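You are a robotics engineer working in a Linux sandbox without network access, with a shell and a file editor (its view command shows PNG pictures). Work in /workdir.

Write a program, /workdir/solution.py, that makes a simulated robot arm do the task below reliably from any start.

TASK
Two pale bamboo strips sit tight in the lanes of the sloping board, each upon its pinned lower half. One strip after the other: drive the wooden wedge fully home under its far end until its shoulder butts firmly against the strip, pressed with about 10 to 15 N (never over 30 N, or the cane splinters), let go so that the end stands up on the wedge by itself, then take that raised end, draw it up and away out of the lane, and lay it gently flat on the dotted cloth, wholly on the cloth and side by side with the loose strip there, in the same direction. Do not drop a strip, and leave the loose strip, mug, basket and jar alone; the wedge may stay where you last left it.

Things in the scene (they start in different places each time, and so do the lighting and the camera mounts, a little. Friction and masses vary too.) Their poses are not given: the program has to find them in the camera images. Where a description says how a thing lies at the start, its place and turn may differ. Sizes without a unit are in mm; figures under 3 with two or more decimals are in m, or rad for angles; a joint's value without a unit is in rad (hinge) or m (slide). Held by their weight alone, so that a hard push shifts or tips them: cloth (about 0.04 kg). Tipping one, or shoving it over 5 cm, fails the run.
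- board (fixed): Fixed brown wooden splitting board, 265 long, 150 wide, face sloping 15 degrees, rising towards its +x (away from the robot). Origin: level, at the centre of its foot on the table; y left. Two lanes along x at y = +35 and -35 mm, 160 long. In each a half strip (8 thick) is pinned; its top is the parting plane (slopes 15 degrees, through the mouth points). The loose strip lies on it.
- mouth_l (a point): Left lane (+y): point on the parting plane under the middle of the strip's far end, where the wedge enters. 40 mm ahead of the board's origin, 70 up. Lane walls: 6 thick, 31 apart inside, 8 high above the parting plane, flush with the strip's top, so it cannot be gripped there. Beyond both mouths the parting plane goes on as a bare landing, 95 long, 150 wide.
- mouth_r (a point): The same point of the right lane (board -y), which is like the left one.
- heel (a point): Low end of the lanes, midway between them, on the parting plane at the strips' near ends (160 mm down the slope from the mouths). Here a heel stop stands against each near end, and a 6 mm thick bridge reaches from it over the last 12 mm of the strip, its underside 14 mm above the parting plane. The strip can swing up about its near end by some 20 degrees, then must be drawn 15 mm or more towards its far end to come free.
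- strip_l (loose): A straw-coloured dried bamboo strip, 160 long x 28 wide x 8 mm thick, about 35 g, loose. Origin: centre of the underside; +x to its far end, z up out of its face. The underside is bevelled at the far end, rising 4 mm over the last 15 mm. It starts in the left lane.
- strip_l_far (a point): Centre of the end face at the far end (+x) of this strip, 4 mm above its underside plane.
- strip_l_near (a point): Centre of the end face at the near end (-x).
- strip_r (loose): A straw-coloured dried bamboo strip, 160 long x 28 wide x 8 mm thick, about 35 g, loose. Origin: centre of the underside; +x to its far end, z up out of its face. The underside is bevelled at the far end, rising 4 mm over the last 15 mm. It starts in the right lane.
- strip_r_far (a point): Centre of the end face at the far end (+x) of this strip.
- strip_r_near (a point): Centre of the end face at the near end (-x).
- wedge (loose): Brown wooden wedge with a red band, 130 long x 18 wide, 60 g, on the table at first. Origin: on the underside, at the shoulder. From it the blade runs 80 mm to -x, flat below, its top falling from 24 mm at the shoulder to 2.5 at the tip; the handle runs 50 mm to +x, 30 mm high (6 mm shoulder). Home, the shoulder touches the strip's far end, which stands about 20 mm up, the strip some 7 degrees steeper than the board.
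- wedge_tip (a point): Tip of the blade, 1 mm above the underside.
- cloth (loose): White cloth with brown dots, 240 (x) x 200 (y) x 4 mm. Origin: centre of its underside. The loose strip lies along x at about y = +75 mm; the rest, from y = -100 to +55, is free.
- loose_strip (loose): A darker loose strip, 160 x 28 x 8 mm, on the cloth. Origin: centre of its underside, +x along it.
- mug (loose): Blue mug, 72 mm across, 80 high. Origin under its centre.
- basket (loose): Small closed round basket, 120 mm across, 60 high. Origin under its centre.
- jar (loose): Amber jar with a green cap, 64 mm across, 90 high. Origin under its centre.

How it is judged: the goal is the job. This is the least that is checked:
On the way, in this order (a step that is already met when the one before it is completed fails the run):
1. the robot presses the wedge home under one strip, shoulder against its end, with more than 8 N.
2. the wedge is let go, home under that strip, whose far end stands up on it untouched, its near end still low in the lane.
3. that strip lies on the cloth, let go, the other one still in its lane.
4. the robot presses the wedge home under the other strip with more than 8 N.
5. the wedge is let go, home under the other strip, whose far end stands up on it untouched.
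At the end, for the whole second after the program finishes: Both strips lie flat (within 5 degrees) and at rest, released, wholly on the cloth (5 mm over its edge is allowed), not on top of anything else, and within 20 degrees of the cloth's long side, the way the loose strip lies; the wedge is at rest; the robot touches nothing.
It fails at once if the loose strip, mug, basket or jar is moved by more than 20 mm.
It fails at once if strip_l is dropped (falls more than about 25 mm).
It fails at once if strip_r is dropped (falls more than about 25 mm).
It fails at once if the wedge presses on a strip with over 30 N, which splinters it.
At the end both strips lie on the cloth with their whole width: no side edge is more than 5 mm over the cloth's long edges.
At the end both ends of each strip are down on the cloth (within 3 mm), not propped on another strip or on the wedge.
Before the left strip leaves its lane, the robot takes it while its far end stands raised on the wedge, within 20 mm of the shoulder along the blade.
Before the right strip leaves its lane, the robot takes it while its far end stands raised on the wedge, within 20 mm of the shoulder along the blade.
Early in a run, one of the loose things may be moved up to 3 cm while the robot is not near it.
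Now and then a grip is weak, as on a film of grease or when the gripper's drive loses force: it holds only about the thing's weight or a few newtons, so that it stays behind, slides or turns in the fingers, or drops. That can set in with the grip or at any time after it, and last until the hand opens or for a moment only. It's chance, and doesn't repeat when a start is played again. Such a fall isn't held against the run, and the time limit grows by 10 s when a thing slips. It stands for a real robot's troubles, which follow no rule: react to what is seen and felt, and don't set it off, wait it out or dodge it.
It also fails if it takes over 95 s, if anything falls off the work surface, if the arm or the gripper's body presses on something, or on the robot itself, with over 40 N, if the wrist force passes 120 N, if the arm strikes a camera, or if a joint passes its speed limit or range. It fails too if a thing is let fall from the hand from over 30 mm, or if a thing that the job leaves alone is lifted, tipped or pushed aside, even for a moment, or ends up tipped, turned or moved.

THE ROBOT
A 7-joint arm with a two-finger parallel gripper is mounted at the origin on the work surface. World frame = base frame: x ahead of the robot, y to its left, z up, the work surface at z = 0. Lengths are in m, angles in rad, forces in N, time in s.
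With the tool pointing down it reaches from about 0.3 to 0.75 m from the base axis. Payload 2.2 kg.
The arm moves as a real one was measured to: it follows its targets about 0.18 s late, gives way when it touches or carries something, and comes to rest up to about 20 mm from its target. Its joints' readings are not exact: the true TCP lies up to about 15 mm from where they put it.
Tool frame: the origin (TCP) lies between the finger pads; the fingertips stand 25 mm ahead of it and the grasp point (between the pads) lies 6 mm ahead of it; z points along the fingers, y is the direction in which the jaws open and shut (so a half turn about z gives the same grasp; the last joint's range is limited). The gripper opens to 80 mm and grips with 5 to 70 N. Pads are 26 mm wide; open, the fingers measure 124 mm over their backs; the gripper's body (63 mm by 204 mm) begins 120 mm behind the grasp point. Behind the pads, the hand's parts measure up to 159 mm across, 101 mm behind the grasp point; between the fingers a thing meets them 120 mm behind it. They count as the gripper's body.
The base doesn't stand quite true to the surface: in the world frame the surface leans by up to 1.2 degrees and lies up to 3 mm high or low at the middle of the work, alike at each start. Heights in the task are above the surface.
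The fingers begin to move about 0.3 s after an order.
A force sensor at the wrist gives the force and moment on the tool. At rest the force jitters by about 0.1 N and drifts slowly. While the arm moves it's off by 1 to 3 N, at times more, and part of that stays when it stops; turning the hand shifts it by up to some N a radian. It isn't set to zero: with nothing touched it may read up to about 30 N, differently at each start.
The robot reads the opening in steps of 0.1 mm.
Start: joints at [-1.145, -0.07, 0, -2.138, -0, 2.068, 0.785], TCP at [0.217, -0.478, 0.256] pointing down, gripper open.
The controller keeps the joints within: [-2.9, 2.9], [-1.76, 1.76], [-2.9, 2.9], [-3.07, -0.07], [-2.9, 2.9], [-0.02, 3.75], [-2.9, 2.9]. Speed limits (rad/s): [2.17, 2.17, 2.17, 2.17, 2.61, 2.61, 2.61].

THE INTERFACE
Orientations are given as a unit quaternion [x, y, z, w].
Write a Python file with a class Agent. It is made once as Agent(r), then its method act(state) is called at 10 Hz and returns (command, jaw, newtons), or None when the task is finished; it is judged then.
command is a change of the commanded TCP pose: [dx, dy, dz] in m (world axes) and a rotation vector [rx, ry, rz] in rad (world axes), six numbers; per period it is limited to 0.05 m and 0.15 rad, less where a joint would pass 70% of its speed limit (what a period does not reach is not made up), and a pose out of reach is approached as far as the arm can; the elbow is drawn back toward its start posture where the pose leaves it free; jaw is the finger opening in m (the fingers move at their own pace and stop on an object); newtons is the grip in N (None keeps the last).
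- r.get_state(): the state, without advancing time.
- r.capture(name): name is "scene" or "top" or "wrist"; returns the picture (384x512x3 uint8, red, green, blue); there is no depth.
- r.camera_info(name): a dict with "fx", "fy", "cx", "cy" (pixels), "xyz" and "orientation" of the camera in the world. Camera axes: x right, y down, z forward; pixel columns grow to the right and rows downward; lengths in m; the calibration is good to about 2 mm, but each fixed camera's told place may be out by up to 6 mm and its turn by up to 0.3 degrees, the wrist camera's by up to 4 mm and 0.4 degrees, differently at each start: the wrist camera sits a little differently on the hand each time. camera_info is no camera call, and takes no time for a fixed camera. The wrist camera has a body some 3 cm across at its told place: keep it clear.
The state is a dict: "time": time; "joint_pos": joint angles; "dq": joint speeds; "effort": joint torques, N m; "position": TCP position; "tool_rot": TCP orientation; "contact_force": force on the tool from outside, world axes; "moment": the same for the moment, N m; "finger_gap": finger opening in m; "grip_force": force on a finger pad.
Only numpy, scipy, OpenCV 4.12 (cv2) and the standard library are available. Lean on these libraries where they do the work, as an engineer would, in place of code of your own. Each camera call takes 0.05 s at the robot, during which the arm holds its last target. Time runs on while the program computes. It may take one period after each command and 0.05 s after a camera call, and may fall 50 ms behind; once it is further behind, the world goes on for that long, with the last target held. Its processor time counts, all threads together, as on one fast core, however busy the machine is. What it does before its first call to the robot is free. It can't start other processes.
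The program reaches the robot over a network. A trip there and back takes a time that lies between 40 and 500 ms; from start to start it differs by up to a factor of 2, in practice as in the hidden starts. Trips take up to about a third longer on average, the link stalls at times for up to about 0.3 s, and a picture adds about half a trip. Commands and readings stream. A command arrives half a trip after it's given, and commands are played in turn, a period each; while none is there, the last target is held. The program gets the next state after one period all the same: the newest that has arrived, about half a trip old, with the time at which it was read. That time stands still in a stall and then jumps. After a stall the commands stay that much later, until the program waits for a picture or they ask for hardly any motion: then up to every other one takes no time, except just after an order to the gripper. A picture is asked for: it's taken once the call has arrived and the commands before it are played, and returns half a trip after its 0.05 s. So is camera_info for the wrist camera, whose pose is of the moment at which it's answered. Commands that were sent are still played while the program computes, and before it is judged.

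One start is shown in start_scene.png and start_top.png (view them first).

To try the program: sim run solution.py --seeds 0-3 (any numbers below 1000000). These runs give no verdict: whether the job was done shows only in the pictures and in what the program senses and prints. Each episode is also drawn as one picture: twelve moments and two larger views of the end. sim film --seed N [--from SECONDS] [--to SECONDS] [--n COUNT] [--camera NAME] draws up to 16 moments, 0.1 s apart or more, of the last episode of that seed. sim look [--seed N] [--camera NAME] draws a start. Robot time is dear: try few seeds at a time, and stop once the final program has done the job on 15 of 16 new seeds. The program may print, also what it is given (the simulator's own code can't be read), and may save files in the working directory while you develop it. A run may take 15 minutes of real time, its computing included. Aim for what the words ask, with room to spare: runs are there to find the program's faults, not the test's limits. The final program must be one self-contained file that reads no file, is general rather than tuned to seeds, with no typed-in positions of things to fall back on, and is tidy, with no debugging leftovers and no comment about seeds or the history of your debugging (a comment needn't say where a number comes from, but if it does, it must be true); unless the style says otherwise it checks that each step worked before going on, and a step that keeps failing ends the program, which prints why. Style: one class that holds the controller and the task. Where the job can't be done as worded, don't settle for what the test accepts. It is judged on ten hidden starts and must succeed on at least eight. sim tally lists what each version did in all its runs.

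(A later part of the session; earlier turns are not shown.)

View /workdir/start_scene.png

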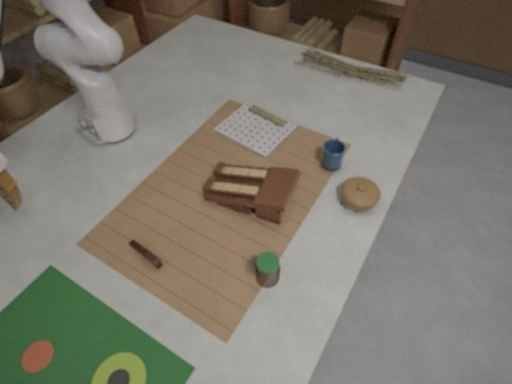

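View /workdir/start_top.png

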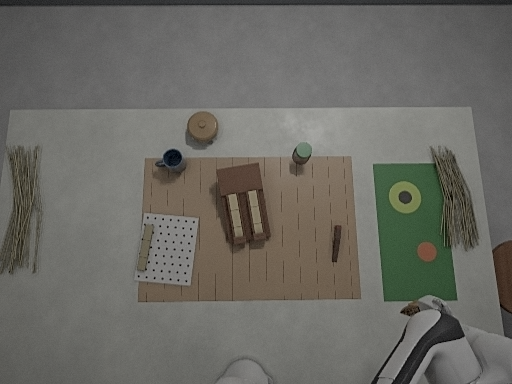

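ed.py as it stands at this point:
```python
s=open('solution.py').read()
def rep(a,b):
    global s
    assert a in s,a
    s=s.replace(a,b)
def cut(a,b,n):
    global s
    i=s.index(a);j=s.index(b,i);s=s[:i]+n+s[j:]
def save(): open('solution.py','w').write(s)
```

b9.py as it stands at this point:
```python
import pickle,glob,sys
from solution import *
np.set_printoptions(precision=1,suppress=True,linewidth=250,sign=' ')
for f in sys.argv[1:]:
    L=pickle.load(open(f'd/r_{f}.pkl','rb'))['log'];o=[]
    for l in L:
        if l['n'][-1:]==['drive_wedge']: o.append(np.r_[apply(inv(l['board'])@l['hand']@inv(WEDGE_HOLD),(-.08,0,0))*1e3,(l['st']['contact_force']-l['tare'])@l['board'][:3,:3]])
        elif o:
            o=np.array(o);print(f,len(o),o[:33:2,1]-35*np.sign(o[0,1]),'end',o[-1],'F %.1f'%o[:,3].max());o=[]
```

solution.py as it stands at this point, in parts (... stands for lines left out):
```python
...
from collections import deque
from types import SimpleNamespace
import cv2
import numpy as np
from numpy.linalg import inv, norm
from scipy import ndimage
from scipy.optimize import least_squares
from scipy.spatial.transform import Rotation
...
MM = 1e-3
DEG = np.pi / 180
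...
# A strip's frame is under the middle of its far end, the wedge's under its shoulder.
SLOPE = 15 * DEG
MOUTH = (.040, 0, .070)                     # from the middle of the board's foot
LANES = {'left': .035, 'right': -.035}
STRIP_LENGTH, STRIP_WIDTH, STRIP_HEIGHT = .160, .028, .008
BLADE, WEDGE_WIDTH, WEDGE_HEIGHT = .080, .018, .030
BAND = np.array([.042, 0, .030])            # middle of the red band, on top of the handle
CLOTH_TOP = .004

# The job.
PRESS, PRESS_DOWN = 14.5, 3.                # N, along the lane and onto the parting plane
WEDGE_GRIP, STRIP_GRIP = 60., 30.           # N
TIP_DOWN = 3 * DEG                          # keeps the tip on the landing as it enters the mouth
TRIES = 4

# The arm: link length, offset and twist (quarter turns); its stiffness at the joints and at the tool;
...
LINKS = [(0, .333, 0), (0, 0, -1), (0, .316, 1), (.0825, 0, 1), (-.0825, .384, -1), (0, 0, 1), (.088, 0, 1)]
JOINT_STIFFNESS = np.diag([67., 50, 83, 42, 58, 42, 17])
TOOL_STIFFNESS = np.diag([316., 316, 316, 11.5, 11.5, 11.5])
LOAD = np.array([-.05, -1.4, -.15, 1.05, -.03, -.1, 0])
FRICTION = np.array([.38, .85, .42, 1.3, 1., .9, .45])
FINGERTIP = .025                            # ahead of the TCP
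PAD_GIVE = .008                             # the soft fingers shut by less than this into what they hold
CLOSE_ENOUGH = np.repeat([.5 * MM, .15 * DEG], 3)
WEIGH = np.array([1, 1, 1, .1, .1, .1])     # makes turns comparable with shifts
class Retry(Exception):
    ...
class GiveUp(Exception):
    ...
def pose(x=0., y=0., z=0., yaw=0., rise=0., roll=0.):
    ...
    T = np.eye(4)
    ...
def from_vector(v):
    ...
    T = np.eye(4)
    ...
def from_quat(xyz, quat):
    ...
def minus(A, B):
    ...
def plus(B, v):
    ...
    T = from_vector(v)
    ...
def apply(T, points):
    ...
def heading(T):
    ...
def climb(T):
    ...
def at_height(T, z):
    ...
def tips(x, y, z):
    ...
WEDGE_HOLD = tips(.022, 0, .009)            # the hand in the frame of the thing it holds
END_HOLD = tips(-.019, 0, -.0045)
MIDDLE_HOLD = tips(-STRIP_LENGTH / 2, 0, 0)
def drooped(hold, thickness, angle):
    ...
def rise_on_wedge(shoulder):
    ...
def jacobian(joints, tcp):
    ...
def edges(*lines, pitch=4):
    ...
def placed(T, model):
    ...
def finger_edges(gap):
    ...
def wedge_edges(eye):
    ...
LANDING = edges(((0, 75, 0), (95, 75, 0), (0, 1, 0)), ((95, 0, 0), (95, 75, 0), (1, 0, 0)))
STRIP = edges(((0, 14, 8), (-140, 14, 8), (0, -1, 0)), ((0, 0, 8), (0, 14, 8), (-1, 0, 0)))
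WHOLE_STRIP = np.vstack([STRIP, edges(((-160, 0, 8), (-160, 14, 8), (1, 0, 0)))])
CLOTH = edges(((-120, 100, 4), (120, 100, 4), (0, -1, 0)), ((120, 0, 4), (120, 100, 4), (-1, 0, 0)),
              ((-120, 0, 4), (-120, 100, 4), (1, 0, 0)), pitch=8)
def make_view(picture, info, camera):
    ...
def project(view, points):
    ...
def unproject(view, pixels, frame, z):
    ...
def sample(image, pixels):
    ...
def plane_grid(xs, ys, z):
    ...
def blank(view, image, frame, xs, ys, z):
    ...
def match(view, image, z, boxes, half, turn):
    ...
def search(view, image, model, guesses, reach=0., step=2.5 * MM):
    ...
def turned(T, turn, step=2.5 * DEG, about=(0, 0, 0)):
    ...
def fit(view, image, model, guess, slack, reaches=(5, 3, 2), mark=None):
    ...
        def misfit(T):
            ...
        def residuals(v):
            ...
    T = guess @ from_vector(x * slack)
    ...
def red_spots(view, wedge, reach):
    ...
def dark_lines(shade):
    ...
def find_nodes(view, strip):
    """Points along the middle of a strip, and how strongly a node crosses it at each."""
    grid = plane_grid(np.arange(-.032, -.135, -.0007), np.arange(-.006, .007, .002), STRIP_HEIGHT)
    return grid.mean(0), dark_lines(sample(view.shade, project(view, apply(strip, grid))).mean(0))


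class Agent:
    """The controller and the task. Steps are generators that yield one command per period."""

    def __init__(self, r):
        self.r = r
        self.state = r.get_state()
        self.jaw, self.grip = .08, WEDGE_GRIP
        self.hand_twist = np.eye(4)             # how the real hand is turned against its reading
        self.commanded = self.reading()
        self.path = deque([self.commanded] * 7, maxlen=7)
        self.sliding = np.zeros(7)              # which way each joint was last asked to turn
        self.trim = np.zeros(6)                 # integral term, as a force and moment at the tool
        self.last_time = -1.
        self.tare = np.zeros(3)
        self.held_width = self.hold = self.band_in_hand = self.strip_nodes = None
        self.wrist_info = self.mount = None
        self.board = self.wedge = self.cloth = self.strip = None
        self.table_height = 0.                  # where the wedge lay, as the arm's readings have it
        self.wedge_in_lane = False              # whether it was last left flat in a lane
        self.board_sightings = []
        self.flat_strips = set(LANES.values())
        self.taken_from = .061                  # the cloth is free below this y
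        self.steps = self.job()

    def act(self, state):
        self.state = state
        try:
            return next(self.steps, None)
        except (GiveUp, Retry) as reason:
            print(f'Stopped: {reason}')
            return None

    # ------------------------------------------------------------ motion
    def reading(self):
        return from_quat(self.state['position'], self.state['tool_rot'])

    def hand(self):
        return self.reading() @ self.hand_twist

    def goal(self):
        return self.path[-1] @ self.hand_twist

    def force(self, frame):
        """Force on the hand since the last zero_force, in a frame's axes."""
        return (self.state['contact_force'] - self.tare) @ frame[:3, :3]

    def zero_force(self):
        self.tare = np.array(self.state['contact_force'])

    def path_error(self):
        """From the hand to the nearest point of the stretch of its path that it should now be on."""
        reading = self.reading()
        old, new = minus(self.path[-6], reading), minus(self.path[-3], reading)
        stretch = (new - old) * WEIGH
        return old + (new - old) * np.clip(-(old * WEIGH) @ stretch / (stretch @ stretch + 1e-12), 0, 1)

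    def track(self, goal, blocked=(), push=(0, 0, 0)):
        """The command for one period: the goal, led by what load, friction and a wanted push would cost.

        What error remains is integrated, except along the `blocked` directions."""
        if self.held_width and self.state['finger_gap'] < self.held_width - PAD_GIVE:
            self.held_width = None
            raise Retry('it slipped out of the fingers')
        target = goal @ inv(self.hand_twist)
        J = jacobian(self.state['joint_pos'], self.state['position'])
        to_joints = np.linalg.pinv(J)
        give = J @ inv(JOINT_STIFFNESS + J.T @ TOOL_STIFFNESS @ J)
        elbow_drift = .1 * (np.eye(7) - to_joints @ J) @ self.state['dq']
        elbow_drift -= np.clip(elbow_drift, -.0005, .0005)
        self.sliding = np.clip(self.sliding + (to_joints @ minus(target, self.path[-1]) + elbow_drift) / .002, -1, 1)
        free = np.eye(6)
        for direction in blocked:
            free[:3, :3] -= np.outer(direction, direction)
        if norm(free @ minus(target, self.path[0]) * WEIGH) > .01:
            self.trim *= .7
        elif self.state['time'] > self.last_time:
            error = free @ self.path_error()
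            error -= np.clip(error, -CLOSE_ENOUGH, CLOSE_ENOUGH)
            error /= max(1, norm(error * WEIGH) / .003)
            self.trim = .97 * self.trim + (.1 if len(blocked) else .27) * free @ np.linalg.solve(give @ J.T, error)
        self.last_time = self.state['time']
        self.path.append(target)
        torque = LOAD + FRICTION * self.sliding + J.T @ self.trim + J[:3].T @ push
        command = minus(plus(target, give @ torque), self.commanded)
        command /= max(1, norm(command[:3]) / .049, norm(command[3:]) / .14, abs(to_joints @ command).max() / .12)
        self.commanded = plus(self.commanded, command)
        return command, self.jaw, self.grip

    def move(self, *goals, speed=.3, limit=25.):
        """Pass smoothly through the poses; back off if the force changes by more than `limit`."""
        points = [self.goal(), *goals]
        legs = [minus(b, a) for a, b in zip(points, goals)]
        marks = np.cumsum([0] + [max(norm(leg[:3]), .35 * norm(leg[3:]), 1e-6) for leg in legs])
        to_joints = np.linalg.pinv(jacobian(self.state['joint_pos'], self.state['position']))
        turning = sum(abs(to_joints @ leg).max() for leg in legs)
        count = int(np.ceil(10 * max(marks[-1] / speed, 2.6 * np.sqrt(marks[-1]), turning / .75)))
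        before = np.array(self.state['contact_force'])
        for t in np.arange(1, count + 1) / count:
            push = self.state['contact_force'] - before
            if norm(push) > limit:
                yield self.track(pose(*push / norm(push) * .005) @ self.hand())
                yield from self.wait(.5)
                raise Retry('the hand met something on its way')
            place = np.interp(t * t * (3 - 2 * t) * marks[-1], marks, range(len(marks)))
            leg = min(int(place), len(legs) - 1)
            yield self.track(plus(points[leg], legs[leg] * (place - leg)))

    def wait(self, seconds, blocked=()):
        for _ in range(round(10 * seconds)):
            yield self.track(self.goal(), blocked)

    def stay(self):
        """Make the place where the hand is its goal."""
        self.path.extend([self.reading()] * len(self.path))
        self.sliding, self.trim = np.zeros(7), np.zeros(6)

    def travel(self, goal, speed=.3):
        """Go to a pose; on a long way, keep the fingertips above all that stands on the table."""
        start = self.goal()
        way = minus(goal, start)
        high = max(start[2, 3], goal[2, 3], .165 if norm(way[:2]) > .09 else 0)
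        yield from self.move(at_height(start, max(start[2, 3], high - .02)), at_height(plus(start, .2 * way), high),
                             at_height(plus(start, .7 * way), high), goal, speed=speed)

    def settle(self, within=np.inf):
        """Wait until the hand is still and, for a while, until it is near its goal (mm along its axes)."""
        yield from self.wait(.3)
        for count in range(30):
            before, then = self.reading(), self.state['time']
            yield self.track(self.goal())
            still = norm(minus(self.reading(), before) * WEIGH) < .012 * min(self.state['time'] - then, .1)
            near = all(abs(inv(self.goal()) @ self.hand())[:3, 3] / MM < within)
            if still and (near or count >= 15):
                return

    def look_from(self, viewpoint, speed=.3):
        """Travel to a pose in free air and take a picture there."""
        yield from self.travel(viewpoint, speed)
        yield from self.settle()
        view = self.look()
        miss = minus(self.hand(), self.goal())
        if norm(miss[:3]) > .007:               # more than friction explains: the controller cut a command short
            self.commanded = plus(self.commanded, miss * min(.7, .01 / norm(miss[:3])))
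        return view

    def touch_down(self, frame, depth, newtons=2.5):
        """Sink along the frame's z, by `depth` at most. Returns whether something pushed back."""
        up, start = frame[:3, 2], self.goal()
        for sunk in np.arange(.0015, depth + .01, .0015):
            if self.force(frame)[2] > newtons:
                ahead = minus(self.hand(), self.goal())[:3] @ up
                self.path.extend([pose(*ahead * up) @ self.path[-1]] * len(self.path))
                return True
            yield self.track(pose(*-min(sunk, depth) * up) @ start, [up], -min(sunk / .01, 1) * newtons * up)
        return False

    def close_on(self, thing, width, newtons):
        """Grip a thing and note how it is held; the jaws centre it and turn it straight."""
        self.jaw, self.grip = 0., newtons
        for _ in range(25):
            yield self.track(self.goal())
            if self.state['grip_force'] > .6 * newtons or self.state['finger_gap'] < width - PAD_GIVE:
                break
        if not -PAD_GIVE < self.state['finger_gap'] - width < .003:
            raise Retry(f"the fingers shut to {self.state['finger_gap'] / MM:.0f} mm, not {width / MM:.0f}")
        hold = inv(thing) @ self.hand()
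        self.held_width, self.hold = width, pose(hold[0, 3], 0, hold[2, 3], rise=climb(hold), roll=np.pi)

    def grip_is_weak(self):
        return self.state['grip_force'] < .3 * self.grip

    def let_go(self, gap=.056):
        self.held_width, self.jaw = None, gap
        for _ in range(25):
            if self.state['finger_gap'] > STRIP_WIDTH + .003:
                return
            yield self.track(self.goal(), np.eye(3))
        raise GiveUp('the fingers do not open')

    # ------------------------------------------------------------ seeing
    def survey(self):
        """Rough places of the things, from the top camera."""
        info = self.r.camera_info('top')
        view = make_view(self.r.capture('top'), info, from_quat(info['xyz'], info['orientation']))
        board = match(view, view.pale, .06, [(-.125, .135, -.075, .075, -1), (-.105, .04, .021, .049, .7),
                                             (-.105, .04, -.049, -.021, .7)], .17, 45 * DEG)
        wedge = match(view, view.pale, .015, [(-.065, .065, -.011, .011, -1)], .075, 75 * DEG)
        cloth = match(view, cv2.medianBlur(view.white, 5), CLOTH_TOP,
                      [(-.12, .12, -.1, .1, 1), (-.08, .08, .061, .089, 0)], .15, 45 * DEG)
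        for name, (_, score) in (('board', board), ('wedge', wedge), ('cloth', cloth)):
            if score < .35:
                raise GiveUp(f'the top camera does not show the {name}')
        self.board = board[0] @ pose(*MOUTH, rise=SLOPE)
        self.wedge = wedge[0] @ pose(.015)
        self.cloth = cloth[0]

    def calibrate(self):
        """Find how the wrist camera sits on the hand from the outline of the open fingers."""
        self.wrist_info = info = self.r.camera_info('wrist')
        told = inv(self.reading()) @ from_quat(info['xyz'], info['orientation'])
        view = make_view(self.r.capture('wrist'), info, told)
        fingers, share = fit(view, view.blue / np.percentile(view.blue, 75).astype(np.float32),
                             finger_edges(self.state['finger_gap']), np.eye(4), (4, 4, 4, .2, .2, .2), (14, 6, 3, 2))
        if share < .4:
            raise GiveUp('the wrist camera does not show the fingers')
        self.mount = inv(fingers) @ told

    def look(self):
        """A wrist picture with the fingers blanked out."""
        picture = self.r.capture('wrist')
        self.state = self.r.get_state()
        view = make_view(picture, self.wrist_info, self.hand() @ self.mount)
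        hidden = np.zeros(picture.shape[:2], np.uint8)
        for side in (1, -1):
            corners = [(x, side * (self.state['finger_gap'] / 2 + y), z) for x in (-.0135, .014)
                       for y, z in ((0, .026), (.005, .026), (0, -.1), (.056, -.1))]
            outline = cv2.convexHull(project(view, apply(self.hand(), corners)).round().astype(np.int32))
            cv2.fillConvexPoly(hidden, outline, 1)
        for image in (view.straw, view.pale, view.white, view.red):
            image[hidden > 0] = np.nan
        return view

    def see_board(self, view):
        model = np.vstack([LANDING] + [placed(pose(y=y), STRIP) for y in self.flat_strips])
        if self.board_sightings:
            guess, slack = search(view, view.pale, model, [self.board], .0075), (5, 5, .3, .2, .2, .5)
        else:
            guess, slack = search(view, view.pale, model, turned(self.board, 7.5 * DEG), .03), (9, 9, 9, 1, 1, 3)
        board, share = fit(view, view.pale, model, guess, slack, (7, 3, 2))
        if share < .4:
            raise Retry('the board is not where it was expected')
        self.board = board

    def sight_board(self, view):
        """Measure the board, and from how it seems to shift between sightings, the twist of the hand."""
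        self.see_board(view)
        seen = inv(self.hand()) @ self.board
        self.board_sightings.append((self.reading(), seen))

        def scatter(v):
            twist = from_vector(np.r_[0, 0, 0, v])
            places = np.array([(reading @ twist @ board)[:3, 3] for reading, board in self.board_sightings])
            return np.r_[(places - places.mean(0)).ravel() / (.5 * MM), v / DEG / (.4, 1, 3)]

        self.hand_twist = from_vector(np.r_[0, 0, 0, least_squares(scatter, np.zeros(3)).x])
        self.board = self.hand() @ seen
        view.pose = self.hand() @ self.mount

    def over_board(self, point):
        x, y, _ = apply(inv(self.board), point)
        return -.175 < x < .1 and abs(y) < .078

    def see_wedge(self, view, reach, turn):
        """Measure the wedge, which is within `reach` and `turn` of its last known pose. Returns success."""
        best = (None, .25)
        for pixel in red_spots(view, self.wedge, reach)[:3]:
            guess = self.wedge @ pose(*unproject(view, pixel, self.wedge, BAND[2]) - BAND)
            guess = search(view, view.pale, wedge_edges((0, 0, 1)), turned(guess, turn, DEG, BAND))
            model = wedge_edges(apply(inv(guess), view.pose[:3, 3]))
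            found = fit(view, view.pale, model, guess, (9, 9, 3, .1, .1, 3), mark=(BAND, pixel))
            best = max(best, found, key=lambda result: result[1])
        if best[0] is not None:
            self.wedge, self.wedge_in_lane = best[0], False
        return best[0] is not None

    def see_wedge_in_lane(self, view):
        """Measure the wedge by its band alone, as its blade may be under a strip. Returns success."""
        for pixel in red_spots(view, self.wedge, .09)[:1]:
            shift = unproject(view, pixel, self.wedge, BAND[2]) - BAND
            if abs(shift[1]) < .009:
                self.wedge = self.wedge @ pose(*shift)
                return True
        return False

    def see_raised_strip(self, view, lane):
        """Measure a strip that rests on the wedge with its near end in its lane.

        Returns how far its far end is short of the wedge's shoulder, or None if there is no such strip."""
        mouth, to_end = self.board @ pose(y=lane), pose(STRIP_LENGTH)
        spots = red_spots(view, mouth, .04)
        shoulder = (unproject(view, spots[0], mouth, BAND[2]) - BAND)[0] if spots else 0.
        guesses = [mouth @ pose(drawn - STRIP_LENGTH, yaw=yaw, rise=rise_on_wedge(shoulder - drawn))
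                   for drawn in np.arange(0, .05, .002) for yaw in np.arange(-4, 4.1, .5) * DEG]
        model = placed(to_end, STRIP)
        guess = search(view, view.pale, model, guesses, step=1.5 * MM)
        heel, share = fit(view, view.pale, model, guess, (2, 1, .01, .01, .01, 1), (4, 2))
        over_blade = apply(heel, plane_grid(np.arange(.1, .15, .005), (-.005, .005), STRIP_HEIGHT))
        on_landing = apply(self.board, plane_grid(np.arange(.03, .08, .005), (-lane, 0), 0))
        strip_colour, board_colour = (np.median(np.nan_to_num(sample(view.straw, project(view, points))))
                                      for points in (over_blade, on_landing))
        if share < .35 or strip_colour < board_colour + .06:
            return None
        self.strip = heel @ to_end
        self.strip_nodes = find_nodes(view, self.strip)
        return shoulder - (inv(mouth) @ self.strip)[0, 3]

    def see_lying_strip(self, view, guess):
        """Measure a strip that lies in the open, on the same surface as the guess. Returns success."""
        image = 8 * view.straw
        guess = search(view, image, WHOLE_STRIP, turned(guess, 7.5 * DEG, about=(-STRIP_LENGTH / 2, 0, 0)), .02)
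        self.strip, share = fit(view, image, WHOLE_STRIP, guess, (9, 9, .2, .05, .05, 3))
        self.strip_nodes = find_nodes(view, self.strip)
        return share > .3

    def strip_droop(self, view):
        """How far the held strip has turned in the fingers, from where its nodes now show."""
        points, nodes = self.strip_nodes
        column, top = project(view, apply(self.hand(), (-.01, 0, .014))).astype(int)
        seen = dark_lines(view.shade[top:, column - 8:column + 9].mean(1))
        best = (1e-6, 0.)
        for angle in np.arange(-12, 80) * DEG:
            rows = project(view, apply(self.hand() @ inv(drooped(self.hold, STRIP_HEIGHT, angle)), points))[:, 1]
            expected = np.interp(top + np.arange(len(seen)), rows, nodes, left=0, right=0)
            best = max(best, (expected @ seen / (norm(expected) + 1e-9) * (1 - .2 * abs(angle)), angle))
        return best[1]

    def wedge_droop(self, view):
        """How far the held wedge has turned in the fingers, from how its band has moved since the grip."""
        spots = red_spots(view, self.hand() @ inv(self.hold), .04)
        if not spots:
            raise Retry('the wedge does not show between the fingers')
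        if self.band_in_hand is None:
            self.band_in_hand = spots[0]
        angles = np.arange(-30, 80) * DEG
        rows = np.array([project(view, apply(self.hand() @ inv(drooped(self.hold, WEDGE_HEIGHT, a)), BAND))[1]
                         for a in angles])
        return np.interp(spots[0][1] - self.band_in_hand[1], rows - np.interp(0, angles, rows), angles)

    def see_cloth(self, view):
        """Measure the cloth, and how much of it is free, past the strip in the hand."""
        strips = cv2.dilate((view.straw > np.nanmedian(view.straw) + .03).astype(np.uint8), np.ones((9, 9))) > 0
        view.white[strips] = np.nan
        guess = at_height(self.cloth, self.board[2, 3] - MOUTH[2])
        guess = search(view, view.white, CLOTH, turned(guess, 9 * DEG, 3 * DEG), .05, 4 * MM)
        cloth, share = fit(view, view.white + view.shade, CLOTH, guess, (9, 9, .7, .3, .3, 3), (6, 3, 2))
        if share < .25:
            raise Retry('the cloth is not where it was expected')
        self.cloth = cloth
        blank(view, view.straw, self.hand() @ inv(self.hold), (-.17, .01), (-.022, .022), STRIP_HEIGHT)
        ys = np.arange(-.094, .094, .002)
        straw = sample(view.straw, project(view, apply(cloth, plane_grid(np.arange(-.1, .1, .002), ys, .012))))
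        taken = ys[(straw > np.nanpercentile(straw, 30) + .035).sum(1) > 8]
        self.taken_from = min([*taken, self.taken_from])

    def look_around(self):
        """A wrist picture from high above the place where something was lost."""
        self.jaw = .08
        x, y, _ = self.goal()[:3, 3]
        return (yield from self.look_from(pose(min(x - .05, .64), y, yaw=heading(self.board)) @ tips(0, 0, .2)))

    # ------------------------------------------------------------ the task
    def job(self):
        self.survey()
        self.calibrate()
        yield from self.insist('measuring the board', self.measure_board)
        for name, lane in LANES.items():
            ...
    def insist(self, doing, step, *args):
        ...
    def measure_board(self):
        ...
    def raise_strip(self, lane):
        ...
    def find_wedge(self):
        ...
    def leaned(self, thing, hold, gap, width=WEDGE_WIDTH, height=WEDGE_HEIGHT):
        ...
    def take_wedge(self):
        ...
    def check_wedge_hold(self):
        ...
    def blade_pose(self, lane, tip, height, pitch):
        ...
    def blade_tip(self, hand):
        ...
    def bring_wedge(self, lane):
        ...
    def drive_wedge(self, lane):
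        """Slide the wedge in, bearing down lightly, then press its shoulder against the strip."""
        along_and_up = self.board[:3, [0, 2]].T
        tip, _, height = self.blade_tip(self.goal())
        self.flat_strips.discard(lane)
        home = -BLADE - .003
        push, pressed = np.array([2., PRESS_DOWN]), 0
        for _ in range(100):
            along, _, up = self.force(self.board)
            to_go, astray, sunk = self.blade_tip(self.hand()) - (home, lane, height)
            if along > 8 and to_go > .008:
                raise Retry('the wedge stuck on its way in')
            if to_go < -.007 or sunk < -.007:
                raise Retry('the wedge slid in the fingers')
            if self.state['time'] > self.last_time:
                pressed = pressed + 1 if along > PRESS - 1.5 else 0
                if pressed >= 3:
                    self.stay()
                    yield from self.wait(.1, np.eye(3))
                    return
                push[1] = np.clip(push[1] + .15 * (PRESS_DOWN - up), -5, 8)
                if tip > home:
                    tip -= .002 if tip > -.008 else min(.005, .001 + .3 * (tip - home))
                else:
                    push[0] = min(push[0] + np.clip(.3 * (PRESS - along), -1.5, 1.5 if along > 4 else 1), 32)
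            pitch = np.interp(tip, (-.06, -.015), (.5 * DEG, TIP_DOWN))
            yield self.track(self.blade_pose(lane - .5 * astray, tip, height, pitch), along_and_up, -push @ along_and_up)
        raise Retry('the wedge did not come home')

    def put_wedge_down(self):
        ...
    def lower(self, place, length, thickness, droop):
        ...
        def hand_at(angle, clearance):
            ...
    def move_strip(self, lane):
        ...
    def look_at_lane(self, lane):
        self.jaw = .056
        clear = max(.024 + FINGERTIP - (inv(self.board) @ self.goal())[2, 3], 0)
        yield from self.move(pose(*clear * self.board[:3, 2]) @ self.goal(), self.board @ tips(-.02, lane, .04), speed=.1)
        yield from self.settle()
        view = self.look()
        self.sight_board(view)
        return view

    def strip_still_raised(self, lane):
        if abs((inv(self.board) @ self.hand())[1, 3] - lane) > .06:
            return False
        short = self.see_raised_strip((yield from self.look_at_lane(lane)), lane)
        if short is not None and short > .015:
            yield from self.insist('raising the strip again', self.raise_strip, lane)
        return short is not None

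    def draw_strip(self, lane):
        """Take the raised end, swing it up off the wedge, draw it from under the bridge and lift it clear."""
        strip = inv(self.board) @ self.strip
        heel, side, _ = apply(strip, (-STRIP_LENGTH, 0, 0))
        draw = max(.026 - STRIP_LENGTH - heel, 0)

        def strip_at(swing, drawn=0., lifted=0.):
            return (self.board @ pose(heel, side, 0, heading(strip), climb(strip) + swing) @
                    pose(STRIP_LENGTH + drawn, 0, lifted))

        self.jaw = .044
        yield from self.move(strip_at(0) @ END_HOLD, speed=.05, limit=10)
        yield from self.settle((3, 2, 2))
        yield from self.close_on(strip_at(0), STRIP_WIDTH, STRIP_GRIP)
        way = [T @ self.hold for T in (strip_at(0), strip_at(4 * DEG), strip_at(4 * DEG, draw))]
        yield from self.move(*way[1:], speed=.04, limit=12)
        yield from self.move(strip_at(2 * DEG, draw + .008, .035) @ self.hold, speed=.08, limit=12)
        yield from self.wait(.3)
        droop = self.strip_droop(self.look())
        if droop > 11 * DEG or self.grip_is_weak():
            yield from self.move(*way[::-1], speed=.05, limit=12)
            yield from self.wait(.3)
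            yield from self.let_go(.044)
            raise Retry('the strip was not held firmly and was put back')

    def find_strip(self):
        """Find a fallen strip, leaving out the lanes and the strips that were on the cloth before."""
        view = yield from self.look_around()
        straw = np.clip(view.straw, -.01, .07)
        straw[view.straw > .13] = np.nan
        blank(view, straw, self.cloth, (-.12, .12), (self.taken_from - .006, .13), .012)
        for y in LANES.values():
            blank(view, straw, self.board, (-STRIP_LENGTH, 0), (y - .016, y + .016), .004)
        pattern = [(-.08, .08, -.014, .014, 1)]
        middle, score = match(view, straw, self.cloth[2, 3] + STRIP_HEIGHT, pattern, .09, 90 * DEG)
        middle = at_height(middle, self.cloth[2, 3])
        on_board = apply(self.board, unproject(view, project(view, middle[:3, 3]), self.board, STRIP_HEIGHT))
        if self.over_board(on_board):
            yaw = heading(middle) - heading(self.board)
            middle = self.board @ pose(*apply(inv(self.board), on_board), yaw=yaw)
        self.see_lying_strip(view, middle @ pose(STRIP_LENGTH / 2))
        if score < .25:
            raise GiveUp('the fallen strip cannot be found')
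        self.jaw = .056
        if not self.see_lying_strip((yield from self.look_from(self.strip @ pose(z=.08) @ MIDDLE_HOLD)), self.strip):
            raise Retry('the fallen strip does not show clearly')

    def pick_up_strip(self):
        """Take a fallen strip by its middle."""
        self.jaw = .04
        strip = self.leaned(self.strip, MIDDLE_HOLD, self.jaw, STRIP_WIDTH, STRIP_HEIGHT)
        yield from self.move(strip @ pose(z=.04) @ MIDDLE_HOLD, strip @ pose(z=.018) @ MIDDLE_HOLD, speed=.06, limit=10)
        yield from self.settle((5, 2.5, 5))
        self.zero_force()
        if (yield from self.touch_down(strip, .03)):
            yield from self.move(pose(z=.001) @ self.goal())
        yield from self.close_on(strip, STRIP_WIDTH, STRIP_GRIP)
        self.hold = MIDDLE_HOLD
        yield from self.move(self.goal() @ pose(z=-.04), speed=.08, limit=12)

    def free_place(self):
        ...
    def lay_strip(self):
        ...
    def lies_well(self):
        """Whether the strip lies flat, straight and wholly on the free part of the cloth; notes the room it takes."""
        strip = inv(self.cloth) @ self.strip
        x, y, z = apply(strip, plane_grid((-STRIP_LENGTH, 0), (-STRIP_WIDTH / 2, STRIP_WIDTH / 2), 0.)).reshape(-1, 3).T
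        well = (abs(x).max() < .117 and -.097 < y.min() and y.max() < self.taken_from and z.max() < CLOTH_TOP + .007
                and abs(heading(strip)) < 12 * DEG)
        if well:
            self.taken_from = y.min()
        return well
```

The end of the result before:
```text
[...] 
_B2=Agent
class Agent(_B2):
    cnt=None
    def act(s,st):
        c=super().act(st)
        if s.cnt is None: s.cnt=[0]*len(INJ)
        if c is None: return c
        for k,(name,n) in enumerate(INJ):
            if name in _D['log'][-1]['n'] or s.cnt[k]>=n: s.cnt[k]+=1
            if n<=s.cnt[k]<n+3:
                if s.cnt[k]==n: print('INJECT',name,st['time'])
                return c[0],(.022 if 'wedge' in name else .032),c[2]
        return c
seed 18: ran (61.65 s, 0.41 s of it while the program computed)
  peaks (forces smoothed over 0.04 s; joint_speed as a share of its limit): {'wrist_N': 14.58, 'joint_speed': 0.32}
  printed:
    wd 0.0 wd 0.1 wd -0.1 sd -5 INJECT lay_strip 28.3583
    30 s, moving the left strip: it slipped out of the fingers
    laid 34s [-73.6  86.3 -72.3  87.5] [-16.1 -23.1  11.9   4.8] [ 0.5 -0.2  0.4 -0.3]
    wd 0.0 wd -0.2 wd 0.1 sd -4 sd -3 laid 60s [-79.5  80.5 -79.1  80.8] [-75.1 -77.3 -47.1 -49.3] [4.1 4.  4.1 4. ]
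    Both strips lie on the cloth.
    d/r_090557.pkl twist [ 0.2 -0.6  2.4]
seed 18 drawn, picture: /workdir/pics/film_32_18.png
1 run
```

```bash
cd /workdir && cat > e21.py <<'E'
from ed import *
rep("CLOTH_TOP = .004\n","CLOTH_TOP = .004\nCLOTH_FREE = .055                           # across the cloth, where the loose strip's side of it begins\n")
rep("self.taken_from = .061                  #","self.taken_from = CLOTH_FREE            #")
rep("""            yield self.track(self.blade_pose(lane - .5 * astray, tip, height, pitch), along_and_up, -push @ along_and_up)
""","""            goal = self.blade_pose(lane - .5 * astray, tip, height, pitch)
            yield self.track(goal, along_and_up, -push @ along_and_up)
""")
rep("""        yield from self.move(pose(*clear * self.board[:3, 2]) @ self.goal(), self.board @ tips(-.02, lane, .04), speed=.1)
""","""        risen = pose(*clear * self.board[:3, 2]) @ self.goal()
        yield from self.move(risen, self.board @ tips(-.02, lane, .04), speed=.1)
""")
rep("""        x, y, z = apply(strip, plane_grid((-STRIP_LENGTH, 0), (-STRIP_WIDTH / 2, STRIP_WIDTH / 2), 0.)).reshape(-1, 3).T
""","""        corners = plane_grid((-STRIP_LENGTH, 0), (-STRIP_WIDTH / 2, STRIP_WIDTH / 2), 0.).reshape(-1, 3)
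        x, y, z = apply(strip, corners).T
""")
save()
E
python3 e21.py; awk 'length>120{print FNR": "length}' solution.py; python3 -m pyflakes solution.py; python3 - <<'E'
import re,collections
s=open('/workdir/solution.py').read()
c=collections.Counter(re.findall(r'[A-Za-z_]\w*',re.sub(r'""".*?"""|#[^\n]*','',s,flags=re.S)))
print([n for n in re.findall(r'def (\w+)',s)+re.findall(r'self\.(\w+)',s)+re.findall(r'\b[A-Z_]{3,}\b',s) if c[n]<2])
E
grep -n print solution.py; tail -c 100 solution.py | cat -A | tail -3; sim run solution.py --seeds 200-203
```

```text
['__init__', 'act', 'TCP', 'ZYX', 'INTER_LINEAR', 'TM_CCOEFF_NORMED']
349:            print(f'Stopped: {reason}')
678:        print('Both strips lie on the cloth.')
685:                print(f"{self.state['time']:.0f} s, {doing}: {reason}")
        if well:$
            self.taken_from = y.min()$
        return well$
seed 200: ran (61.58 s, 0.34 s of it while the program computed)
  peaks (forces smoothed over 0.04 s; joint_speed as a share of its limit): {'wrist_N': 14.71, 'joint_speed': 0.31}
  printed:
    Both strips lie on the cloth.
seed 201: ran (68.4 s, 0.37 s of it while the program computed)
  peaks (forces smoothed over 0.04 s; joint_speed as a share of its limit): {'wrist_N': 15.71, 'joint_speed': 0.33}
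  printed:
    11 s, raising the left strip: the wedge is not held firmly
    Both strips lie on the cloth.
seed 202: ran (75.29 s, 0.53 s of it while the program computed)
  peaks (forces smoothed over 0.04 s; joint_speed as a share of its limit): {'wrist_N': 14.72, 'joint_speed': 0.45}
  printed:
    57 s, moving the right strip: it slipped out of the fingers
    62 s, moving the right strip: the fallen strip does not show clearly
    68 s, moving the right strip: the fallen strip does not show clearly
    74 s, moving the right strip: the fallen strip does not show clearly
    Stopped: moving the right strip failed 4 times
seed 203: ran (61.99 s, 0.37 s of it while the program computed)
  peaks (forces smoothed over 0.04 s; joint_speed as a share of its limit): {'wrist_N': 14.71, 'joint_speed': 0.45}
  printed:
    Both strips lie on the cloth.
seed 200 drawn, picture: /workdir/pics/film_36_200.png
seed 201 drawn, picture: /workdir/pics/film_36_201.png
seed 202 drawn, picture: /workdir/pics/film_36_202.png
seed 203 drawn, picture: /workdir/pics/film_36_203.png
4 run
```

View /workdir/pics/film_36_202.png

```bash
cd /workdir && sim film --seed 202 --from 52 --to 58 --n 16 --camera wrist; sim film --seed 202 --from 57.5 --to 65 --n 16 --camera wrist
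```

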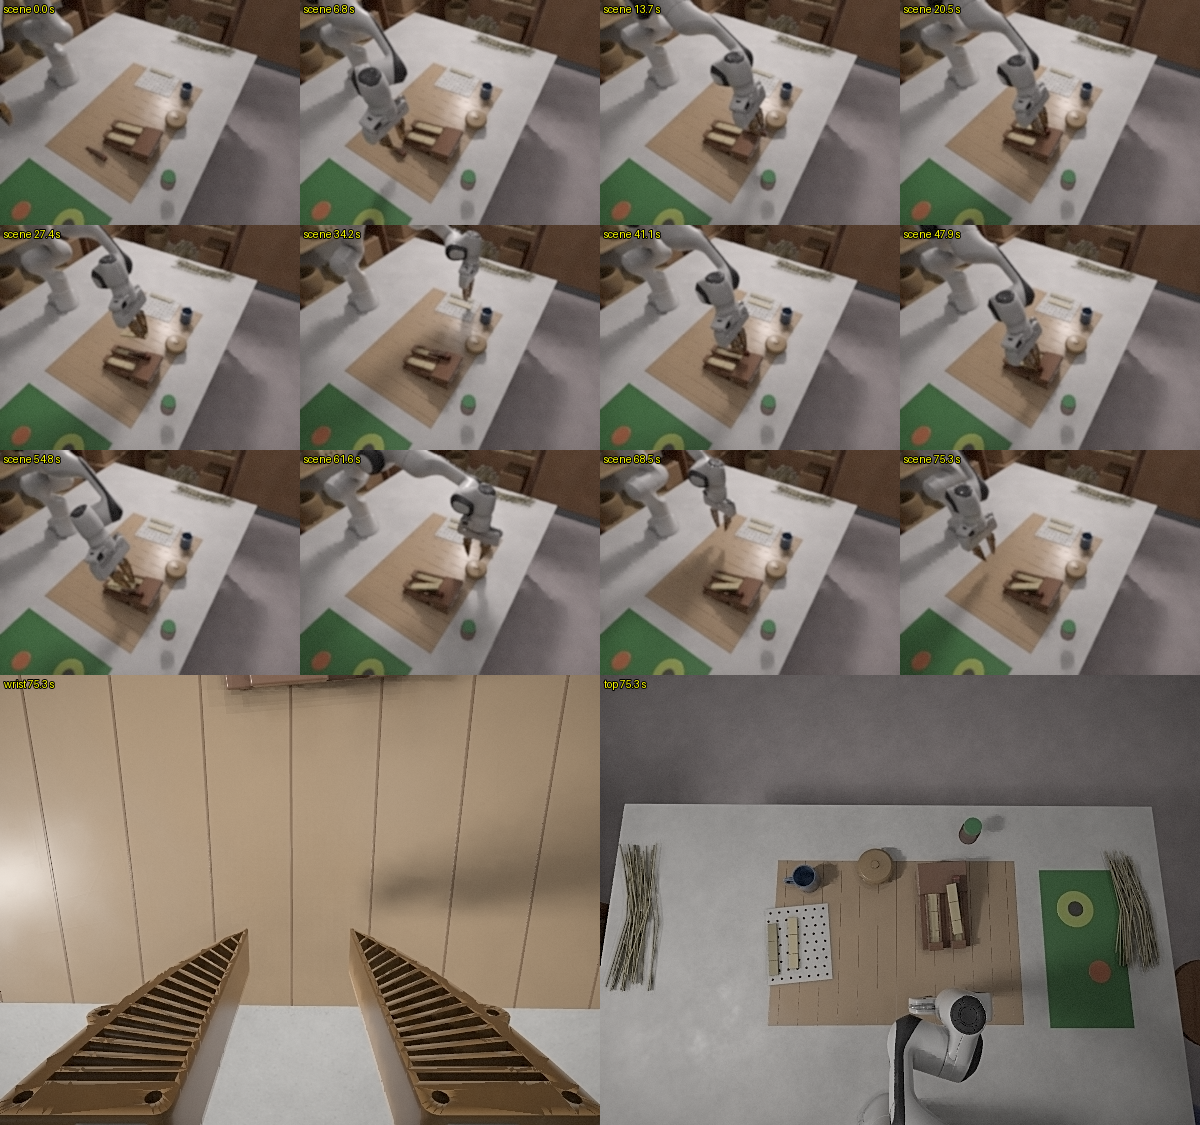

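```text
picture: /workdir/pics/part_2_202.png
picture: /workdir/pics/part_3_202.png
```

View /workdir/pics/part_2_202.png

View /workdir/pics/part_3_202.png

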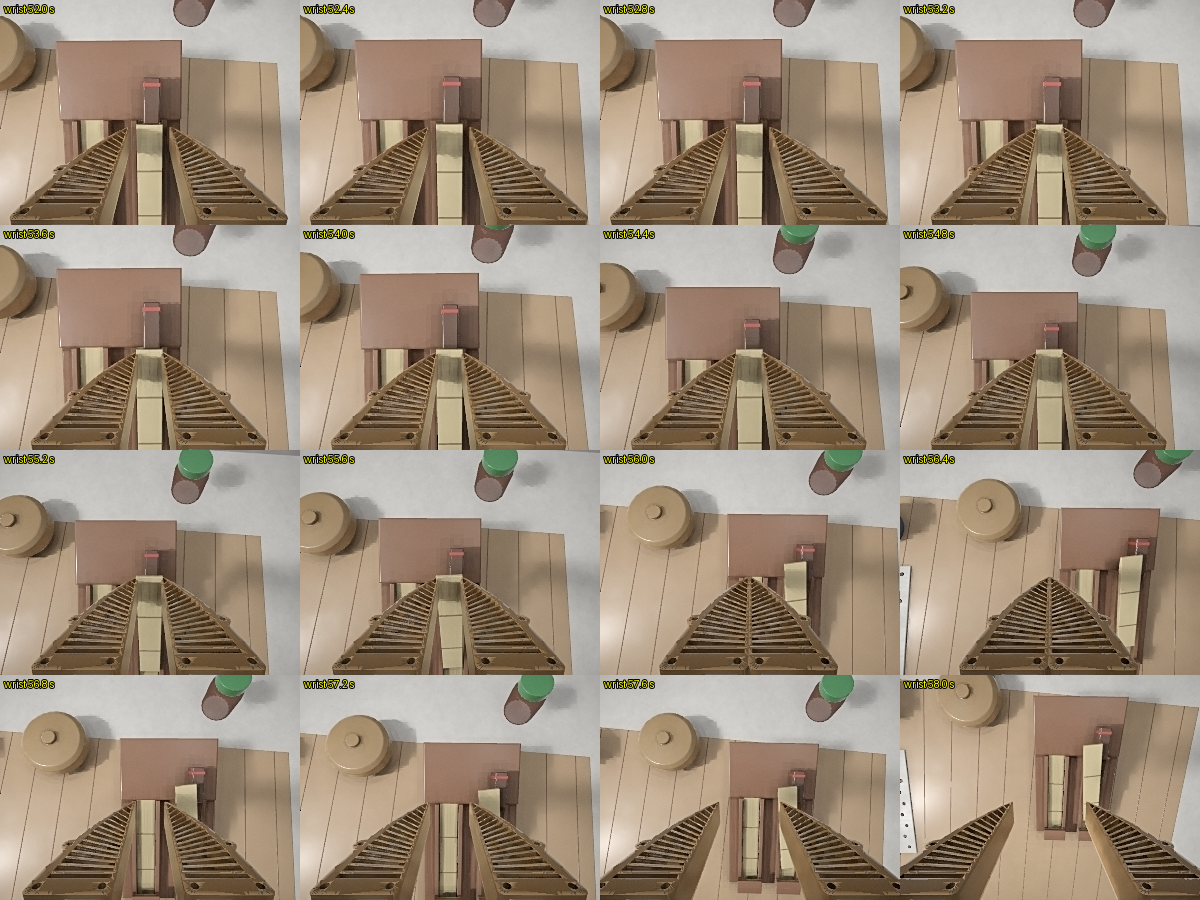

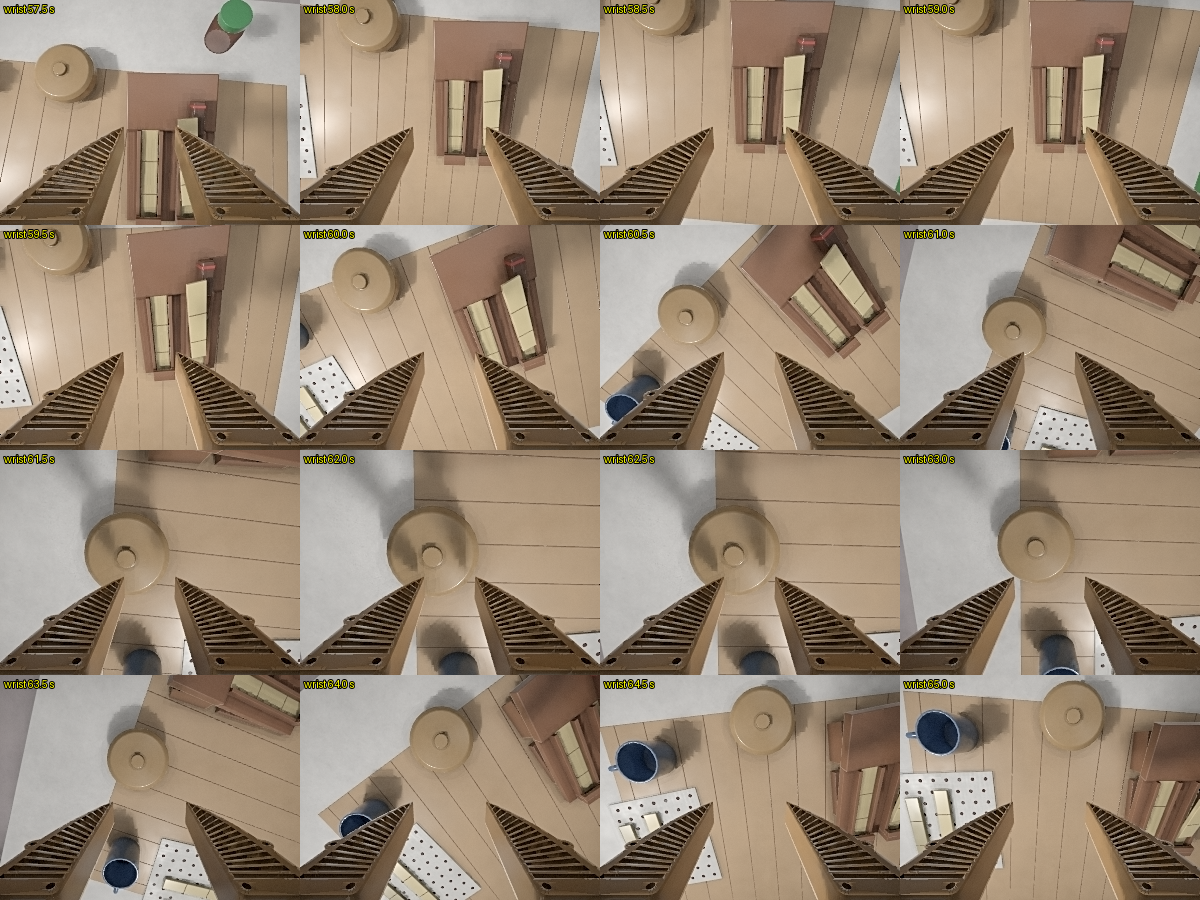

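```bash
cd /workdir && cat > d2.py <<'E'
import pickle,glob,os
from solution import *
np.set_printoptions(precision=3,suppress=True,linewidth=200)
for f in sorted(glob.glob('d/r_*.pkl'),key=os.path.getmtime)[-16:]:
    D=pickle.load(open(f,'rb'));o=[]
    for k,n,px,q,T,G in D['fits']:
        if n=='see_lying_strip':
            p,i,c,_,_=D['pics'][k];v=make_view(p,i,c)
            o.append((round(float(np.nanmedian(sample(v.straw,project(v,apply(T,plane_grid(np.arange(-.15,0,.01),(-.008,0,.008),.008)))))),3),round(float(q),2),round(c[2,3],2).item()))
    print(f,o)
D=pickle.load(open('d/r_221081.pkl','rb'));p,i,c,_,_=D['pics'][10];v=make_view(p,i,c);print('basket',np.percentile(v.straw[30:110,150:230],(10,50,90)),'table',np.percentile(v.straw[100:200,400:450],(10,50,90)))
E
python3 d2.py
```

```text
d/r_335204.pkl [(0.049, 0.7, 0.26), (0.049, 0.7, 0.26)]
d/r_366466.pkl [(0.049, 0.7, 0.26), (0.049, 0.68, 0.26)]
d/r_157212.pkl [(0.05, 0.74, 0.26), (0.05, 0.72, 0.26)]
d/r_942028.pkl [(0.04, 0.78, 0.26), (0.04, 0.83, 0.26)]
d/r_188048.pkl [(0.043, 0.68, 0.38), (0.029, 0.76, 0.25), (0.045, 0.67, 0.38), (0.038, 0.83, 0.25), (0.044, 0.62, 0.38), (0.037, 0.8, 0.25), (0.034, 0.81, 0.26)]
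d/r_742250.pkl [(0.057, 0.57, 0.39), (0.055, 0.38, 0.33), (0.05, 0.69, 0.39), (0.052, 0.74, 0.25), (0.052, 0.57, 0.39), (0.052, 0.87, 0.25)]
d/r_388914.pkl [(0.05, 0.77, 0.38), (0.051, 0.78, 0.25), (0.05, 0.79, 0.26), (0.051, 0.9, 0.26)]
d/r_398613.pkl [(0.05, 0.54, 0.26), (0.051, 0.63, 0.26)]
d/r_195642.pkl [(0.05, 0.73, 0.26), (0.049, 0.73, 0.26)]
d/r_930440.pkl [(0.05, 0.74, 0.25), (0.05, 0.7, 0.26)]
d/r_424119.pkl [(0.044, 0.51, 0.26), (0.046, 0.73, 0.26)]
d/r_406143.pkl [(0.047, 0.62, 0.26), (0.047, 0.68, 0.26)]
d/r_221081.pkl [(0.05, 0.74, 0.26), (0.049, 0.69, 0.26)]
d/r_307633.pkl [(0.05, 0.67, 0.26), (0.05, 0.67, 0.26)]
d/r_122335.pkl [(0.043, 0.59, 0.26), (0.044, 0.64, 0.26)]
d/r_090557.pkl [(0.046, 0.53, 0.38), (0.043, 0.61, 0.27), (0.036, 0.61, 0.26)]
basket [0.018 0.021 0.025] table [-0.002  0.002  0.005]
```

```bash
cd /workdir && cp solution.py sol_v36.py && cat > e22.py <<'E'
from ed import *
cut("    def strip_droop(self","    def wedge_droop",'''    def node_scores(self, view, holds):
        """How well each hold explains where the held strip's nodes show."""
        points, nodes = self.strip_nodes
        column, top = project(view, apply(self.hand(), (-.01, 0, .014))).astype(int)
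        seen = dark_lines(view.shade[top:, column - 8:column + 9].mean(1))
        rows = [project(view, apply(self.hand() @ inv(hold), points))[:, 1] for hold in holds]
        expected = np.array([np.interp(top + np.arange(len(seen)), at, nodes, left=0, right=0) for at in rows])
        return expected @ seen / (norm(expected, axis=1) + 1e-9) + 1e-6

    def note_strip_hold(self, view):
        """Shift the strip's nodes to where they show in the fresh grip."""
        shifts = np.arange(-6, 6.1, .2) * MM
        scores = self.node_scores(view, [pose(-shift) @ self.hold for shift in shifts])
        self.strip_nodes[0][:, 0] += shifts[np.argmax(scores * (1 - 10 * abs(shifts)))]

    def strip_droop(self, view):
        """How far the held strip has turned in the fingers, from how its nodes have moved since the grip."""
        angles = np.arange(-12, 80) * DEG
        scores = self.node_scores(view, [drooped(self.hold, STRIP_HEIGHT, angle) for angle in angles])
        return angles[np.argmax(scores * (1 - .2 * abs(angles)))]

''')
rep('''        yield from self.close_on(strip_at(0), STRIP_WIDTH, STRIP_GRIP)
''','''        yield from self.close_on(strip_at(0), STRIP_WIDTH, STRIP_GRIP)
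        self.note_strip_hold(self.look())
''')
rep('''        self.hold = MIDDLE_HOLD
''','''        self.hold = MIDDLE_HOLD
        self.note_strip_hold(self.look())
''')
rep("droop > 11 * DEG or","droop > 7 * DEG or")
rep("- lane) > .06:","- lane) > .17:")
cut("    def look_around(self","    # ------------------------------------------------------------ the task",'''    def look_around(self, aside=0.):
        """A wrist picture from high above the place where something was lost."""
        self.jaw = .08
        x, y, _ = self.goal()[:3, 3]
        above = pose(np.clip(x - .05, .4, .64), y + aside, yaw=heading(self.board))
        return (yield from self.look_from(above @ tips(0, 0, .2)))

''')
cut("    def find_strip(self","    def pick_up_strip",'''    def find_strip(self):
        """Look for a fallen strip below the hand, then back towards the board, and measure it from close by."""
        back = np.clip(self.board[1, 3] - self.goal()[1, 3], -.1, .1)
        if not (self.spot_strip((yield from self.look_around())) or
                self.spot_strip((yield from self.look_around(back)))):
            raise GiveUp('the fallen strip cannot be found')
        self.jaw = .056
        if not self.see_lying_strip((yield from self.look_from(self.strip @ pose(z=.08) @ MIDDLE_HOLD)), self.strip):
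            raise Retry('the fallen strip does not show clearly')

''')
rep("    def node_scores(self",'''    def spot_strip(self, view):
        """Find a strip that is not in a lane and was not on the cloth before. Returns success."""
        straw = np.clip(view.straw, .02, .06)
        straw[view.straw > .13] = np.nan
        blank(view, straw, self.cloth, (-.12, .12), (self.taken_from - .006, .13), .012)
        for y in LANES.values():
            blank(view, straw, self.board, (-STRIP_LENGTH, 0), (y - .016, y + .016), .004)
        pattern = [(-.08, .08, -.014, .014, 1)]
        middle, score = match(view, straw, self.cloth[2, 3] + STRIP_HEIGHT, pattern, .09, 90 * DEG)
        middle = at_height(middle, self.cloth[2, 3])
        on_board = unproject(view, project(view, middle[:3, 3]), self.board, STRIP_HEIGHT)
        if self.over_board(apply(self.board, on_board)):
            middle = self.board @ pose(*on_board, yaw=heading(middle) - heading(self.board))
        return score > .25 and self.see_lying_strip(view, middle @ pose(STRIP_LENGTH / 2))

    def node_scores(self''')
save()
E
python3 e22.py; cat > d3.py <<'E'
import pickle,glob,os,solution
from solution import *
np.set_printoptions(precision=3,suppress=True,linewidth=200)
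m=solution.match
def mm(*a):
    r=m(*a);print('  score %.2f'%r[1],r[0][:2,3],end=' ');return r
solution.match=mm
for f in '188048 742250 388914 090557 221081 406143 307633'.split():
    D=pickle.load(open(f'd/r_{f}.pkl','rb'));o=[]
    for k,n,px,q,T,G in D['fits']:
        p,i,c,st,_=D['pics'][k]
        if n=='see_lying_strip' and c[2,3]>.35 or n=='see_wedge' and k==4:
            v=make_view(p,i,c);l=min(D['log'],key=lambda l:abs(l['st']['time']-st['time']))
            a=Agent.__new__(Agent);a.board=l['board'];a.cloth=l['cloth'];a.taken_from=.055 if st['time']<55 or f=='742250' else .008
            a.r=SimpleNamespace(capture=lambda n:p,get_state=lambda:st);a.wrist_info=i;a.mount=l['mount'];a.hand_twist=l['tw'];a.strip=np.eye(4)
            ok=a.spot_strip(a.look());print(f,n,round(st['time']),ok,a.strip[:3,3],T[:3,3])
E
python3 d3.py
```

```text
  score 0.17 [ 0.566 -0.01 ] 188048 see_wedge 7 False [0. 0. 0.] [ 0.571 -0.225  0.003]
  score 0.95 [0.466 0.214] 188048 see_lying_strip 36 True [0.546 0.227 0.007] [0.543 0.228 0.015]
  score 0.98 [0.466 0.214] 188048 see_lying_strip 45 True [0.546 0.221 0.007] [0.546 0.221 0.011]
  score 0.96 [0.462 0.21 ] 188048 see_lying_strip 54 True [0.546 0.221 0.007] [0.546 0.218 0.012]
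  score 0.11 [ 0.706 -0.186] 742250 see_wedge 7 False [0. 0. 0.] [ 0.514 -0.295  0.003]
  score 0.80 [0.542 0.002] 742250 see_lying_strip 31 True [0.611 0.009 0.089] [0.611 0.01  0.095]
  score 0.98 [0.53  0.046] 742250 see_lying_strip 41 True [0.609 0.039 0.008] [0.612 0.038 0.012]
  score 0.99 [0.53  0.046] 742250 see_lying_strip 46 True [0.613 0.042 0.008] [0.613 0.045 0.011]
  score 0.15 [ 0.438 -0.498] 388914 see_wedge 7 False [0. 0. 0.] [ 0.411 -0.386  0.004]
  score 0.97 [0.414 0.27 ] 388914 see_lying_strip 33 True [0.493 0.271 0.006] [0.494 0.272 0.012]
  score 0.29 [ 0.55 -0.49] 090557 see_wedge 8 True [ 0.61  -0.507  0.007] [ 0.545 -0.244  0.002]
  score 0.94 [0.466 0.19 ] 090557 see_lying_strip 32 True [0.547 0.192 0.007] [0.547 0.191 0.007]
  score 0.06 [ 0.426 -0.49 ] 221081 see_wedge 8 False [0. 0. 0.] [ 0.535 -0.245  0.004]
  score 0.00 [ 0.238 -0.562] 406143 see_wedge 8 False [0. 0. 0.] [ 0.379 -0.349  0.007]
  score 0.31 [ 0.678 -0.49 ] 307633 see_wedge 7 True [ 0.758 -0.506  0.007] [ 0.636 -0.297  0.004]
```

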